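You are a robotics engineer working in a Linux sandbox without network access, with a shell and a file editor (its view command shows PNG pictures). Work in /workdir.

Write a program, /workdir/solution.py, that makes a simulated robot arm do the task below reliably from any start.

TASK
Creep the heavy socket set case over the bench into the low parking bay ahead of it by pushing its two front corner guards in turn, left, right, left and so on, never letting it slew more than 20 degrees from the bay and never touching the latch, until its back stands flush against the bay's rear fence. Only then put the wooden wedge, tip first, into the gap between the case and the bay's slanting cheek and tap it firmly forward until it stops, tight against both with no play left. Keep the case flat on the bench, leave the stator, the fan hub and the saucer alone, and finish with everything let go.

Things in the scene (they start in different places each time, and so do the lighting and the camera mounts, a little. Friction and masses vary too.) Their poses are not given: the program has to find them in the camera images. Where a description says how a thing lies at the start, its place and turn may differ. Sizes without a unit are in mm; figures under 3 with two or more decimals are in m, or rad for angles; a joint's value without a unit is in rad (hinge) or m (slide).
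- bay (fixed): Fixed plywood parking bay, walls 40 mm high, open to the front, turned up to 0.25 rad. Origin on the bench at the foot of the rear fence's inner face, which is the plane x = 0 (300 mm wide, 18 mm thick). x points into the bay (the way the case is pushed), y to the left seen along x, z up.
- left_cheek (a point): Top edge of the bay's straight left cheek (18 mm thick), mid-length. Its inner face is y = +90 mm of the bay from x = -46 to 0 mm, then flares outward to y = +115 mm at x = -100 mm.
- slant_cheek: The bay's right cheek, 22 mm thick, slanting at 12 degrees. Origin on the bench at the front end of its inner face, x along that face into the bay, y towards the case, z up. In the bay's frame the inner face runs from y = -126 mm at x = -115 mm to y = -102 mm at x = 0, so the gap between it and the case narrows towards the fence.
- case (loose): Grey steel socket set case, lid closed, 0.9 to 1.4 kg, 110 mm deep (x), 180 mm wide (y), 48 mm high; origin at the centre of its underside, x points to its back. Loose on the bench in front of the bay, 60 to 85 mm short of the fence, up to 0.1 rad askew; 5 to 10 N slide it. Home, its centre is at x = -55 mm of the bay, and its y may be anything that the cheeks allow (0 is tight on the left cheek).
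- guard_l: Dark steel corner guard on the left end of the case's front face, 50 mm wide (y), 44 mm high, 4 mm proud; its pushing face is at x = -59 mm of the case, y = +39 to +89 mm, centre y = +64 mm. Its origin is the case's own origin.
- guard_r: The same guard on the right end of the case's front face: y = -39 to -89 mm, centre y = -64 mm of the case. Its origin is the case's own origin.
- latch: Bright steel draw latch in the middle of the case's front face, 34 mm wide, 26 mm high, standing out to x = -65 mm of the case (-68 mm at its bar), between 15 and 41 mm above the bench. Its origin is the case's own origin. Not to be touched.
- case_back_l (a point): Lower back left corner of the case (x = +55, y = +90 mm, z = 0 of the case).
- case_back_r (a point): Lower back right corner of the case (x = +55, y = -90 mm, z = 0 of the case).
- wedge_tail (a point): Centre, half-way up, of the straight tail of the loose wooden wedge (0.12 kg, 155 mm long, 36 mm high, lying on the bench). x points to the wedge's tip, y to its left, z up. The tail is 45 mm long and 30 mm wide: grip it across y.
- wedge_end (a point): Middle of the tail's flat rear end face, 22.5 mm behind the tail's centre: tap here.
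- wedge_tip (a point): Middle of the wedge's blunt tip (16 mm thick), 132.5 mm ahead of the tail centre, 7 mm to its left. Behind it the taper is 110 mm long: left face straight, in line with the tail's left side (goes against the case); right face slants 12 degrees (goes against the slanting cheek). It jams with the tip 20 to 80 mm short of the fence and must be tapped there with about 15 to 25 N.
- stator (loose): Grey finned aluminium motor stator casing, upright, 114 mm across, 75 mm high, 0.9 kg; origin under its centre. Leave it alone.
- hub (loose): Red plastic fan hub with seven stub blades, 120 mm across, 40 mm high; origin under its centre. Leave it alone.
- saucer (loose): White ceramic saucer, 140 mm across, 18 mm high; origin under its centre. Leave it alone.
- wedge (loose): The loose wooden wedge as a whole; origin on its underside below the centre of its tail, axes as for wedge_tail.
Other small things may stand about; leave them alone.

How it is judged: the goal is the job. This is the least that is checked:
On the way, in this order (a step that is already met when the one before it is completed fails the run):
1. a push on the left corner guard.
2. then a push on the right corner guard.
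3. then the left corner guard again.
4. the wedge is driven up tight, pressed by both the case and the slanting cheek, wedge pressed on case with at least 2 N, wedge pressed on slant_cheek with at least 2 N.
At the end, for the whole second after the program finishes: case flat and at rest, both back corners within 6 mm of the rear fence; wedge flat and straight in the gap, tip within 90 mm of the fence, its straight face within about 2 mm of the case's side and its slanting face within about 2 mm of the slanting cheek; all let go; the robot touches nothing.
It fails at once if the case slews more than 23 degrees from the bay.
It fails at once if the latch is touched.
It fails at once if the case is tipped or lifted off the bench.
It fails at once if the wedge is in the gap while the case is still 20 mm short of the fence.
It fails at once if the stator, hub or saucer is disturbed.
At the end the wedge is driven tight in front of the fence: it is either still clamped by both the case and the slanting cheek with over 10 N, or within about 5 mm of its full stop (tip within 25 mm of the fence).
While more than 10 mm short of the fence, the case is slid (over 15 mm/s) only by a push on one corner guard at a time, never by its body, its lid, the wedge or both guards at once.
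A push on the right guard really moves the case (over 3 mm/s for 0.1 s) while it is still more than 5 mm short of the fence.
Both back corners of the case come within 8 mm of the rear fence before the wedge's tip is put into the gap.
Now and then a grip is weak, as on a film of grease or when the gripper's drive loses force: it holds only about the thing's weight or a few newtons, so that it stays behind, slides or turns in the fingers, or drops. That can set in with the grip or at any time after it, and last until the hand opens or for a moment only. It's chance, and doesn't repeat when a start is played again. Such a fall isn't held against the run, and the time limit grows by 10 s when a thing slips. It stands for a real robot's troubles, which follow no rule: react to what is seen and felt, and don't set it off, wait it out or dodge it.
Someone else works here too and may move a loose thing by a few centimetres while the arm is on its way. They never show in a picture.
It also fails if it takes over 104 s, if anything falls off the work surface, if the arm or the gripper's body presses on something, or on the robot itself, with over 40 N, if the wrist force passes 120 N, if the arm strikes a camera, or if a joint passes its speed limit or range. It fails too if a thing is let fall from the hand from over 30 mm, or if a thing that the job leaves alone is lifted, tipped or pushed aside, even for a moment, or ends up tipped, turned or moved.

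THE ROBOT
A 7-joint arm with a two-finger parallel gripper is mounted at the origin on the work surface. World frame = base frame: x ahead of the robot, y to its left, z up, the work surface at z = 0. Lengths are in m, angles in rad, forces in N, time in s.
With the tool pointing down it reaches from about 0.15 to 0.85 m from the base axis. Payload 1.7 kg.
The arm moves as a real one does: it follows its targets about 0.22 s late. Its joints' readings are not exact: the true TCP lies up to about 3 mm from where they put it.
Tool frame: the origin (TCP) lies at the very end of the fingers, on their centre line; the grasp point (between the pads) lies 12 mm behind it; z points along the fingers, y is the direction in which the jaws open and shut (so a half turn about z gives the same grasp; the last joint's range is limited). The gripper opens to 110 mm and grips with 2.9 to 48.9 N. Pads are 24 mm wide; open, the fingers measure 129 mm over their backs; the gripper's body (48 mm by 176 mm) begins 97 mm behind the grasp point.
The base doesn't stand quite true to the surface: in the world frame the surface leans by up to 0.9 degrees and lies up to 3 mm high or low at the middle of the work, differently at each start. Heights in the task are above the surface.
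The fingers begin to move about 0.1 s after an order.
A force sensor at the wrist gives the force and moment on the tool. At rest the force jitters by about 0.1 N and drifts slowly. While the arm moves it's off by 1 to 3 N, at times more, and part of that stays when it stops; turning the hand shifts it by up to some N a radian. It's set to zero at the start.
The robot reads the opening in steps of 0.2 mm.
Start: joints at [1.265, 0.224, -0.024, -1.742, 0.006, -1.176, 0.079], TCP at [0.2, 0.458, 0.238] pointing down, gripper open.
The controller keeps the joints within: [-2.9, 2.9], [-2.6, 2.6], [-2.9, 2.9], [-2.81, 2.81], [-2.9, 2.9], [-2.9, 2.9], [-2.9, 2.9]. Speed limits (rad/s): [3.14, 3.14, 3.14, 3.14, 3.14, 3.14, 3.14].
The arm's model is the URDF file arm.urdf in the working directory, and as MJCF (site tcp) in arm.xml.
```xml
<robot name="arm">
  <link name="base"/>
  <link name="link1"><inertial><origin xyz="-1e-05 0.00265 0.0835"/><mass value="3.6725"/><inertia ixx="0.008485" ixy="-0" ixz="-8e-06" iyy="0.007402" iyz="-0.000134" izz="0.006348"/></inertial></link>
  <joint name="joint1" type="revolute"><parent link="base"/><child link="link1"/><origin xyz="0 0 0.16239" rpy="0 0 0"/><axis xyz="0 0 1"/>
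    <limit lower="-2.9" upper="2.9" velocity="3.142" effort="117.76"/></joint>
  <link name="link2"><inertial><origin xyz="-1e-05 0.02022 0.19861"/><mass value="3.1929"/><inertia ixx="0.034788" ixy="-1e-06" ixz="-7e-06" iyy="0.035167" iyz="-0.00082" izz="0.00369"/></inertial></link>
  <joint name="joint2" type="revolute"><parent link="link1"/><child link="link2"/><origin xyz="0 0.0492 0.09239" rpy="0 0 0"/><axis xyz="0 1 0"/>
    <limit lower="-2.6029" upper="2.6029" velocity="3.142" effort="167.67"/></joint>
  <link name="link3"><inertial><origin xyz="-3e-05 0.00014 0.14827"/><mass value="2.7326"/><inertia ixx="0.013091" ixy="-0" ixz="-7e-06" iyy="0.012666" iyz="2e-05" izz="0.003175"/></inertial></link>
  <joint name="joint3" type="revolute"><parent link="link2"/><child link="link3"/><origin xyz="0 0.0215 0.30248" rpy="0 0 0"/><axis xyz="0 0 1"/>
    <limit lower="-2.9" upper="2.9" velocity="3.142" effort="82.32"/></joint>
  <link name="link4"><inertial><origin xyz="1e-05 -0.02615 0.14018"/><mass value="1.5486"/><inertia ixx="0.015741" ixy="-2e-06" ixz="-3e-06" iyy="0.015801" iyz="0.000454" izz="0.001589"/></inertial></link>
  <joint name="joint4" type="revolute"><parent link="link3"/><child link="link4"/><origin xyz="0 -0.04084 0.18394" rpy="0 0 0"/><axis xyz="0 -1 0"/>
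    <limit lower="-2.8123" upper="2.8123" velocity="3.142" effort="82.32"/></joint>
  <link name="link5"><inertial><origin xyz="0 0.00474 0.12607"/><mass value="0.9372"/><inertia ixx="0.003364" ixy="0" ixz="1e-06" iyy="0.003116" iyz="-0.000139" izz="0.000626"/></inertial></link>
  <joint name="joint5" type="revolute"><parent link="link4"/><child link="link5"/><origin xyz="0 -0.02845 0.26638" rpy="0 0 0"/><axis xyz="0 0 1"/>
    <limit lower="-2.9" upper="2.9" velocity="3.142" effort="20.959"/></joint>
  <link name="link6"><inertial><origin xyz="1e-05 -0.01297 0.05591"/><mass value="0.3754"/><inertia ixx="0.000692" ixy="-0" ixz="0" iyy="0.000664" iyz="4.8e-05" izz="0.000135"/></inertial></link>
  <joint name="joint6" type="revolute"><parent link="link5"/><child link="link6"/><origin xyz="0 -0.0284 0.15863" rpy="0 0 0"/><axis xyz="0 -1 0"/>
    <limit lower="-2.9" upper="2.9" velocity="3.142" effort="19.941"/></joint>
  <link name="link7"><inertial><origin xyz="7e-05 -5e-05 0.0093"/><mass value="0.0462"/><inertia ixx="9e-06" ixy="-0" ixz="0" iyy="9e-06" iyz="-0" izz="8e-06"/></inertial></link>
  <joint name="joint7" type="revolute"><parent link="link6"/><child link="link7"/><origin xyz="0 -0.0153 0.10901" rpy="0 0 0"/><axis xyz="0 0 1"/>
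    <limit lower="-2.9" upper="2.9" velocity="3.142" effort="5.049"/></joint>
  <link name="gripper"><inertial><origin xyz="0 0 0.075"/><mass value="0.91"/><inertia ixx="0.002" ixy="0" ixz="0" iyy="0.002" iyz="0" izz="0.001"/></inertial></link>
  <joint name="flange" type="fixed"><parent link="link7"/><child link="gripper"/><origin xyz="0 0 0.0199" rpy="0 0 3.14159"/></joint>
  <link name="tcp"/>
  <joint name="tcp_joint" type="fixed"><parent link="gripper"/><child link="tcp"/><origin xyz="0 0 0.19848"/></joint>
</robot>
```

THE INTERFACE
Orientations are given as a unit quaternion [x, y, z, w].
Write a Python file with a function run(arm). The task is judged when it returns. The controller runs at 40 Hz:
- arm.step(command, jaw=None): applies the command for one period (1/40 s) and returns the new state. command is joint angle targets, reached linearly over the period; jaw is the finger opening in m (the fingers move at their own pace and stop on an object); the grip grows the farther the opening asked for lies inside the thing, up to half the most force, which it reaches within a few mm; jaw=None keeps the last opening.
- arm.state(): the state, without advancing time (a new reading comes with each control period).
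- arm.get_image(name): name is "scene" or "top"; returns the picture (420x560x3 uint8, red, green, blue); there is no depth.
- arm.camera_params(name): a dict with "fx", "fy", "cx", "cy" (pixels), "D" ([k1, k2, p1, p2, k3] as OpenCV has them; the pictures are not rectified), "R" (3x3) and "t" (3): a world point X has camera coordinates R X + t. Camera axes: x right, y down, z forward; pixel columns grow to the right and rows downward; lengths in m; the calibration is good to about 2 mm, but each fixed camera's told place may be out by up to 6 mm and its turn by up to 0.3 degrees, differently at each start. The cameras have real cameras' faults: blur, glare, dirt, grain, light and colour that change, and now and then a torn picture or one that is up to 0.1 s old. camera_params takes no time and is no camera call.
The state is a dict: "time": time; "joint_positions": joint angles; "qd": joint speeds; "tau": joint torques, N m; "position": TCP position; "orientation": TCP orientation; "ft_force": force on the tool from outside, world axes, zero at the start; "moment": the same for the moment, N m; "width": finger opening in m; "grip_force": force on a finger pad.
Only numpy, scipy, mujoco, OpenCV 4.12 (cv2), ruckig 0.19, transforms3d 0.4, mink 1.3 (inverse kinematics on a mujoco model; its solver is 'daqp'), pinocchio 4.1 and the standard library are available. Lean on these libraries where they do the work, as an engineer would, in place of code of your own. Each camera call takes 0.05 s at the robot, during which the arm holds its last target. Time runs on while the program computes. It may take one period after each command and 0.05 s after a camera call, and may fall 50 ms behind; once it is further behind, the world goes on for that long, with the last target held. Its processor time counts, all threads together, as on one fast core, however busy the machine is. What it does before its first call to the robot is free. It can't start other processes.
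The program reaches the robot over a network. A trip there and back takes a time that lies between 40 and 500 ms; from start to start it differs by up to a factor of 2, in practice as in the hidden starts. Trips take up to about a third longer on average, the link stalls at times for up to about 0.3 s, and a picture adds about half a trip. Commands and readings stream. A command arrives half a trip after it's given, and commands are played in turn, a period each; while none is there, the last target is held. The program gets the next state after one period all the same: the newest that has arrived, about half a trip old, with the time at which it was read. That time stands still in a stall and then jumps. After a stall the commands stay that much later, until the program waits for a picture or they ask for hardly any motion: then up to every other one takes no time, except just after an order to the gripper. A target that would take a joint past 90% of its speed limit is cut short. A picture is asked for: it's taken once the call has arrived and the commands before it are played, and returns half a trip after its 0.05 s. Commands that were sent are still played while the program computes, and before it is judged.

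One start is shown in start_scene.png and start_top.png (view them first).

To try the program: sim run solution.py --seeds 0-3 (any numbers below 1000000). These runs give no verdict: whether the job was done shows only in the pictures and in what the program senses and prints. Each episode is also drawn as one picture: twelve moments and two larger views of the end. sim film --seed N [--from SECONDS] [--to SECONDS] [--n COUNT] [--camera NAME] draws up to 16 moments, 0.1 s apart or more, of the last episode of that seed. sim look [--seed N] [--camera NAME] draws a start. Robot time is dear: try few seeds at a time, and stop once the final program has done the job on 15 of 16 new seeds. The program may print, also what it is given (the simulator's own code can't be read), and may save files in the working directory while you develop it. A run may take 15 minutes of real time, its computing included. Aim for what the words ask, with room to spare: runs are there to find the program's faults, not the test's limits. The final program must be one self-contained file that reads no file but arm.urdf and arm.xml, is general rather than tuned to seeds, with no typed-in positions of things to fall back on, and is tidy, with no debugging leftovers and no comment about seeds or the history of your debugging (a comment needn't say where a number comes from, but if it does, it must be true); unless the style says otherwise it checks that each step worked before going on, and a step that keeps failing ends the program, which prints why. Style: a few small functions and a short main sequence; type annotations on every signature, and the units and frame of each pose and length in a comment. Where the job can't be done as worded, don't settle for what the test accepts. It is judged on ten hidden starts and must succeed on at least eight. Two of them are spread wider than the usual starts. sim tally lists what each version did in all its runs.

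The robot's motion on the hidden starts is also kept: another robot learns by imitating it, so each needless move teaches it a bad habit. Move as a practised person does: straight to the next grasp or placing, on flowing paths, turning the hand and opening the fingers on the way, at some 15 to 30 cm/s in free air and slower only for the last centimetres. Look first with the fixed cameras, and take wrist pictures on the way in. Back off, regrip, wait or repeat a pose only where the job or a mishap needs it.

View /workdir/start_scene.png

View /workdir/start_top.png

```bash
cd /workdir; ls -la; cat arm.xml; sim --help; nproc; python -V
```

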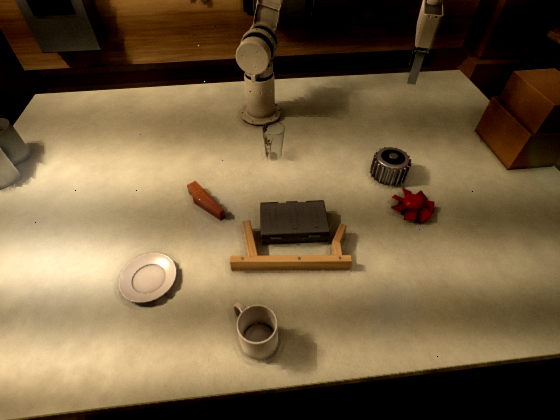

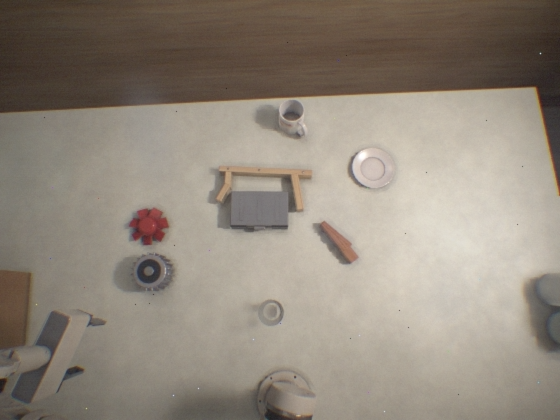

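```text
total 568
drwxr-xr-x  3 agent agent   4096 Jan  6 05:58 .
drwxr-xr-x 23 root  root    4096 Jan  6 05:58 ..
-rw-r--r--  1 agent agent   3458 Jan  1  1970 arm.urdf
-rw-r--r--  1 agent agent   2395 Jan  1  1970 arm.xml
drwxr-xr-x  2 agent agent   4096 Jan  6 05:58 pics
-rw-r--r--  1 agent agent 278810 Jan  1  1970 start_scene.png
-rw-r--r--  1 agent agent 274687 Jan  1  1970 start_top.png
<mujoco model="arm">
  <compiler angle="radian" eulerseq="XYZ"/>
  <worldbody>
    <body name="link1" pos="0 0 0.16239" euler="0 0 0">
      <joint name="joint1" axis="0 0 1" range="-2.9 2.9" armature="2.64"/>
      <inertial pos="-1e-05 0.00265 0.0835" mass="3.6725" fullinertia="0.008485 0.007402 0.006348 -0 -8e-06 -0.000134"/>
      <body name="link2" pos="0 0.0492 0.09239" euler="0 0 0">
        <joint name="joint2" axis="0 1 0" range="-2.6029 2.6029" armature="4.38"/>
        <inertial pos="-1e-05 0.02022 0.19861" mass="3.1929" fullinertia="0.034788 0.035167 0.00369 -1e-06 -7e-06 -0.00082"/>
        <body name="link3" pos="0 0.0215 0.30248" euler="0 0 0">
          <joint name="joint3" axis="0 0 1" range="-2.9 2.9" armature="1.52"/>
          <inertial pos="-3e-05 0.00014 0.14827" mass="2.7326" fullinertia="0.013091 0.012666 0.003175 -0 -7e-06 2e-05"/>
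          <body name="link4" pos="0 -0.04084 0.18394" euler="0 0 0">
            <joint name="joint4" axis="0 -1 0" range="-2.8123 2.8123" armature="1.52"/>
            <inertial pos="1e-05 -0.02615 0.14018" mass="1.5486" fullinertia="0.015741 0.015801 0.001589 -2e-06 -3e-06 0.000454"/>
            <body name="link5" pos="0 -0.02845 0.26638" euler="0 0 0">
              <joint name="joint5" axis="0 0 1" range="-2.9 2.9" armature="0.167"/>
              <inertial pos="0 0.00474 0.12607" mass="0.9372" fullinertia="0.003364 0.003116 0.000626 0 1e-06 -0.000139"/>
              <body name="link6" pos="0 -0.0284 0.15863" euler="0 0 0">
                <joint name="joint6" axis="0 -1 0" range="-2.9 2.9" armature="0.166"/>
                <inertial pos="1e-05 -0.01297 0.05591" mass="0.3754" fullinertia="0.000692 0.000664 0.000135 -0 0 4.8e-05"/>
                <body name="link7" pos="0 -0.0153 0.10901" euler="0 0 0">
                  <joint name="joint7" axis="0 0 1" range="-2.9 2.9" armature="0.00955"/>
                  <inertial pos="7e-05 -5e-05 0.0093" mass="0.0462" fullinertia="9e-06 9e-06 8e-06 -0 0 -0"/>
                  <body name="gripper" pos="0 0 0.0199" euler="0 0 3.14159">
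                    <inertial pos="0 0 0.075" mass="0.91" diaginertia="0.002 0.002 0.001"/>
                    <site name="tcp" pos="0 0 0.19848"/>
                  </body>
                </body>
              </body>
            </body>
          </body>
        </body>
      </body>
    </body>
  </worldbody>
</mujoco>usage: sim [-h] {run,look,film,tally} ...

positional arguments:
  {run,look,film,tally}

options:
  -h, --help            show this help message and exit
4
Python 3.13.15
```

```bash
cd /workdir; for c in run look film tally; do sim $c --help; done; ls pics; sim look --seed 1; sim look --seed 2 --camera top; ls -la pics
```

```text
usage: sim run [-h] [--seeds SEEDS] [--film] program

positional arguments:
  program

options:
  -h, --help     show this help message and exit
  --seeds SEEDS
  --film
usage: sim look [-h] [--seed SEED] [--camera CAMERA]

options:
  -h, --help       show this help message and exit
  --seed SEED
  --camera CAMERA
usage: sim film [-h] [--seed SEED] [--from START] [--to STOP] [--n N]
                [--camera CAMERA]

options:
  -h, --help       show this help message and exit
  --seed SEED
  --from START
  --to STOP
  --n N
  --camera CAMERA
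usage: sim tally [-h] [program]

positional arguments:
  program

options:
  -h, --help  show this help message and exit
picture: /workdir/pics/look_1.png
picture: /workdir/pics/look_2.png
total 568
drwxr-xr-x 2 agent agent   4096 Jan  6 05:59 .
drwxr-xr-x 3 agent agent   4096 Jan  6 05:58 ..
-rw-r--r-- 1 agent agent 254718 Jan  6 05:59 look_1.png
-rw-r--r-- 1 agent agent 315358 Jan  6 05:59 look_2.png
```

```bash
cd /workdir; mkdir -p dev data; cat > dev/capture.py <<'E'
import pickle, time, numpy as np
def run(arm):
    d={'cam':{n:arm.camera_params(n) for n in('top','scene')},'img':{'top':[],'scene':[]},'t':[]}
    for i in range(3):
        for n in('top','scene'):
            d['img'][n].append(arm.get_image(n)); d['t'].append(arm.state()['time'])
    d['state']=arm.state()
    key='%.5f'%abs(d['cam']['top']['t'][0])
    pickle.dump(d,open('/workdir/data/cap_%s.pkl'%key,'wb'))
    print(key,d['t']); 
    for n in d['cam']:
        c=d['cam'][n]; print(n,c['fx'],c['fy'],c['cx'],c['cy'],c['D'],-np.array(c['R']).T@np.array(c['t']))
    print(d['state'])
E
time sim run dev/capture.py --seeds 0-7; ls data pics
```

View /workdir/pics/look_1.png

```text
seed 0: ran (2.99 s)
  peaks (forces smoothed over 0.04 s; joint_speed as a share of its limit): {'wrist_N': 0.02, 'joint_speed': 0.0}
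  printed:
    0.01248 [0.2, 0.525, 0.7917, 1.0833, 1.35, 1.625]
    top 381.28125 380.2575 281.46875 217.27875 [-0.05182  0.05373  0.00024  0.00125 -0.01751] [ 0.29739195 -0.0320659   1.1712587 ]
    scene 342.39625 341.89750000000004 277.02375 207.42624999999998 [-0.05383  0.0624   0.00013  0.00065 -0.02057] [ 1.14516739 -0.06399717  0.78659583]
    {'time': 1.625, 'joint_positions': array([ 1.26469547,  0.22360401, -0.02384667, -1.74239753,  0.00581585,
           -1.17575983,  0.07920331]), 'qd': array([ 1.29910713e-03,  2.19285957e-03, -1.57098120e-05, -5.87335526e-04,
           -9.97567416e-04, -2.71960968e-04, -7.85545559e-04]), 'tau': array([-2.65573580e-02, -2.15740037e+01, -7.81720054e-01,  1.17772927e+01,
           -4.26367181e-01, -1.73732787e-02, -2.52160586e-02]), 'position': array([0.19962603, 0.45838896, 0.23846182]), 'orientation': array([ 8.36462594e-01,  5.48024018e-01, -6.46654326e-05, -6.75800618e-07]), 'ft_force': array([ 0.00624793, -0.05234931,  0.0902145 ]), 'moment': array([-4.08292094e-04, -3.66539982e-03, -8.90039617e-05]), 'grip_force': 0.0, 'width': 0.110409}
seed 1: ran (2.71 s)
  peaks (forces smoothed over 0.04 s; joint_speed as a share of its limit): {'wrist_N': 0.01, 'joint_speed': 0.0}
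  printed:
    0.01091 [0.1667, 0.4167, 0.6417, 0.8833, 1.1167, 1.35]
    top 381.28125 380.2575 281.46875 217.27875 [-0.05182  0.05373  0.00024  0.00125 -0.01751] [ 0.29438473 -0.01073482  1.19279737]
    scene 342.39625 341.89750000000004 277.02375 207.42624999999998 [-0.05383  0.0624   0.00013  0.00065 -0.02057] [ 1.15696403 -0.07823261  0.73850125]
    {'time': 1.35, 'joint_positions': array([ 1.26470992,  0.22426734, -0.02385305, -1.74298337,  0.0058027 ,
           -1.1757699 ,  0.07920037]), 'qd': array([ 0.00091583, -0.00064484,  0.00172495, -0.00188575, -0.00060235,
            0.00010022,  0.00114691]), 'tau': array([ -0.28771653, -18.51165226,  -0.87477141,  10.51960945,
            -0.47886737,   0.06813388,   0.03593463]), 'position': array([0.19952961, 0.45810264, 0.23790325]), 'orientation': array([ 8.36458813e-01,  5.48029370e-01, -5.52536374e-04,  3.97435419e-04]), 'ft_force': array([ 0.01006377, -0.05234571, -0.00163216]), 'moment': array([ 0.00064999,  0.00647336, -0.0003712 ]), 'grip_force': 0.0, 'width': 0.110409}
seed 2: ran (2.96 s)
  peaks (forces smoothed over 0.04 s; joint_speed as a share of its limit): {'wrist_N': 0.02, 'joint_speed': 0.0}
  printed:
    0.02973 [0.2, 0.4833, 0.7583, 1.025, 1.3167, 1.5833]
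    top 381.28125 380.2575 281.46875 217.27875 [-0.05182  0.05373  0.00024  0.00125 -0.01751] [ 0.28786045 -0.00718914  1.19385274]
    scene 342.39625 341.89750000000004 277.02375 207.42624999999998 [-0.05383  0.0624   0.00013  0.00065 -0.02057] [ 1.16222905 -0.05929002  0.77082906]
    {'time': 1.5833, 'joint_positions': array([ 1.26469653,  0.22359485, -0.02384514, -1.7424005 ,  0.00580591,
           -1.17576563,  0.07920019]), 'qd': array([-3.49617785e-04, -1.68723187e-03, -7.79948015e-05,  1.09612137e-03,
           -5.20068349e-04, -8.44948228e-04, -8.81955553e-05]), 'tau': array([ 5.17930326e-02, -2.15650448e+01, -7.66252875e-01,  1.16893355e+01,
           -5.12080504e-01,  5.85715469e-03,  3.07153176e-02]), 'position': array([0.19962674, 0.45838571, 0.23846557]), 'orientation': array([ 8.36459993e-01,  5.48027989e-01, -6.18794582e-05,  2.60996260e-06]), 'ft_force': array([-0.04300159, -0.10983996,  0.03643693]), 'moment': array([ 0.00083304, -0.00014596,  0.00263535]), 'grip_force': 0.0, 'width': 0.110409}
seed 3: ran (2.42 s)
  peaks (forces smoothed over 0.04 s; joint_speed as a share of its limit): {'wrist_N': 0.02, 'joint_speed': 0.0}
  printed:
    0.04829 [0.1333, 0.325, 0.5167, 0.7, 0.8833, 1.075]
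    top 381.28125 380.2575 281.46875 217.27875 [-0.05182  0.05373  0.00024  0.00125 -0.01751] [ 0.28628409 -0.01670764  1.18978071]
    scene 342.39625 341.89750000000004 277.02375 207.42624999999998 [-0.05383  0.0624   0.00013  0.00065 -0.02057] [ 1.15195826 -0.07005557  0.77800368]
    {'time': 1.075, 'joint_positions': array([ 1.26468974,  0.22428645, -0.02385674, -1.74240729,  0.00580114,
           -1.17575701,  0.07919193]), 'qd': array([-0.00105278,  0.00118865, -0.00139271,  0.00094463, -0.00054054,
            0.00028214,  0.00101483]), 'tau': array([ 2.86127885e-01, -1.89167303e+01, -6.18764462e-01,  1.17779687e+01,
           -4.43536307e-01, -3.45999286e-03,  2.48547360e-02]), 'position': array([0.19963264, 0.45836956, 0.23811953]), 'orientation': array([ 8.36462140e-01,  5.48024573e-01, -3.26857727e-04,  2.23487719e-04]), 'ft_force': array([-0.09730047, -0.08062062,  0.04431635]), 'moment': array([-0.00045809,  0.00074528,  0.00126775]), 'grip_force': 0.0, 'width': 0.110409}
seed 4: ran (2.69 s)
  peaks (forces smoothed over 0.04 s; joint_speed as a share of its limit): {'wrist_N': 0.02, 'joint_speed': 0.0}
  printed:
    0.05259 [0.1833, 0.4167, 0.6417, 0.875, 1.1083, 1.3333]
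    top 381.28125 380.2575 281.46875 217.27875 [-0.05182  0.05373  0.00024  0.00125 -0.01751] [ 0.2911825  -0.02165195  1.19839567]
    scene 342.39625 341.89750000000004 277.02375 207.42624999999998 [-0.05383  0.0624   0.00013  0.00065 -0.02057] [ 1.1678522  -0.03958914  0.76877202]
    {'time': 1.3333, 'joint_positions': array([ 1.26471535,  0.22426977, -0.02385198, -1.74239698,  0.00580791,
           -1.17577375,  0.07920132]), 'qd': array([-0.00094219,  0.00084875,  0.00163331,  0.00047804,  0.00227181,
            0.00077644,  0.00062135]), 'tau': array([-1.60958824e-01, -1.84482536e+01, -7.57047101e-01,  1.18921784e+01,
           -4.03705116e-01, -2.02125310e-02, -1.83320506e-02]), 'position': array([0.1996168 , 0.45837637, 0.23813146]), 'orientation': array([ 8.36457127e-01,  5.48032228e-01, -3.25189620e-04,  2.17298165e-04]), 'ft_force': array([-0.01796546, -0.0195128 ,  0.07074431]), 'moment': array([-0.00436742,  0.00398638,  0.00290155]), 'grip_force': 0.0, 'width': 0.110409}
seed 5: ran (2.63 s)
  peaks (forces smoothed over 0.04 s; joint_speed as a share of its limit): {'wrist_N': 0.02, 'joint_speed': 0.0}
  printed:
    0.03271 [0.175, 0.3833, 0.6083, 0.825, 1.0583, 1.275]
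    top 381.28125 380.2575 281.46875 217.27875 [-0.05182  0.05373  0.00024  0.00125 -0.01751] [ 0.28986329 -0.01508505  1.18003566]
    scene 342.39625 341.89750000000004 277.02375 207.42624999999998 [-0.05383  0.0624   0.00013  0.00065 -0.02057] [ 1.15150134 -0.07954911  0.76851971]
    {'time': 1.275, 'joint_positions': array([ 1.26469914,  0.22429013, -0.02384131, -1.74239822,  0.00580054,
           -1.17575761,  0.07919411]), 'qd': array([-0.00112932,  0.00022564, -0.000874  , -0.0015616 , -0.00115232,
            0.00153345, -0.00095316]), 'tau': array([ -0.06548122, -18.96085436,  -0.83684188,  11.68624522,
            -0.4616716 ,   0.04186627,   0.05850877]), 'position': array([0.19962322, 0.45837941, 0.23812086]), 'orientation': array([ 8.36455963e-01,  5.48034001e-01, -3.25849878e-04,  2.20943532e-04]), 'ft_force': array([ 0.03536117, -0.05636271, -0.03402683]), 'moment': array([-8.77001627e-03, -6.48633933e-05,  3.06335671e-04]), 'grip_force': 0.0, 'width': 0.110409}
seed 6: ran (3.19 s)
  peaks (forces smoothed over 0.04 s; joint_speed as a share of its limit): {'wrist_N': 0.02, 'joint_speed': 0.0}
  printed:
    0.04111 [0.2, 0.475, 0.7417, 1.2583, 1.5417, 1.8]
    top 381.28125 380.2575 281.46875 217.27875 [-0.05182  0.05373  0.00024  0.00125 -0.01751] [ 0.329379   -0.02896293  1.18792459]
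    scene 342.39625 341.89750000000004 277.02375 207.42624999999998 [-0.05383  0.0624   0.00013  0.00065 -0.02057] [ 1.15491123 -0.06524987  0.77284358]
    {'time': 1.8, 'joint_positions': array([ 1.26471392,  0.22428032, -0.02385436, -1.74240189,  0.00581271,
           -1.17577549,  0.07919984]), 'qd': array([-0.00015435, -0.00073119, -0.00172842, -0.00171645,  0.00049776,
            0.00104263, -0.00046674]), 'tau': array([-1.70872781e-01, -1.85799550e+01, -9.11398262e-01,  1.18199013e+01,
           -4.89441579e-01,  4.09644870e-02,  1.17088318e-03]), 'position': array([0.19961607, 0.45837286, 0.23812417]), 'orientation': array([ 8.36458257e-01,  5.48030496e-01, -3.33088274e-04,  2.21131444e-04]), 'ft_force': array([-0.06563601,  0.01917911,  0.06528164]), 'moment': array([-0.00518492, -0.0032507 ,  0.00375514]), 'grip_force': 0.0, 'width': 0.110409}
seed 7: ran (2.66 s)
  peaks (forces smoothed over 0.04 s; joint_speed as a share of its limit): {'wrist_N': 0.01, 'joint_speed': 0.0}
  printed:
    0.05815 [0.1667, 0.3917, 0.6167, 0.8417, 1.075, 1.3]
    top 381.28125 380.2575 281.46875 217.27875 [-0.05182  0.05373  0.00024  0.00125 -0.01751] [ 0.26813289 -0.03543494  1.17300505]
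    scene 342.39625 341.89750000000004 277.02375 207.42624999999998 [-0.05383  0.0624   0.00013  0.00065 -0.02057] [ 1.13394215 -0.08372377  0.75017852]
    {'time': 1.3, 'joint_positions': array([ 1.26469415,  0.22427878, -0.02385807, -1.7424012 ,  0.00578945,
           -1.17575919,  0.07919507]), 'qd': array([-9.48556513e-04,  2.68342715e-04,  3.11910274e-04,  4.32814246e-05,
           -6.41736299e-04,  9.14702423e-04, -4.34417064e-04]), 'tau': array([ 9.27448708e-02, -1.90162226e+01, -7.89207824e-01,  1.16941598e+01,
           -4.87310910e-01, -1.64204722e-02,  6.51786338e-02]), 'position': array([0.19963536, 0.45837142, 0.23812624]), 'orientation': array([ 8.36460907e-01,  5.48026459e-01, -3.18941355e-04,  2.24236557e-04]), 'ft_force': array([-0.01147804,  0.12581844,  0.04583832]), 'moment': array([ 0.00253249, -0.00173559, -0.01154085]), 'grip_force': 0.0, 'width': 0.110409}
8 run
data:
cap_0.01091.pkl
cap_0.01248.pkl
cap_0.02973.pkl
cap_0.03271.pkl
cap_0.04111.pkl
cap_0.04829.pkl
cap_0.05259.pkl
cap_0.05815.pkl

pics:
look_1.png
look_2.png

real	0m29.205s
user	0m0.058s
sys	0m0.012s
```

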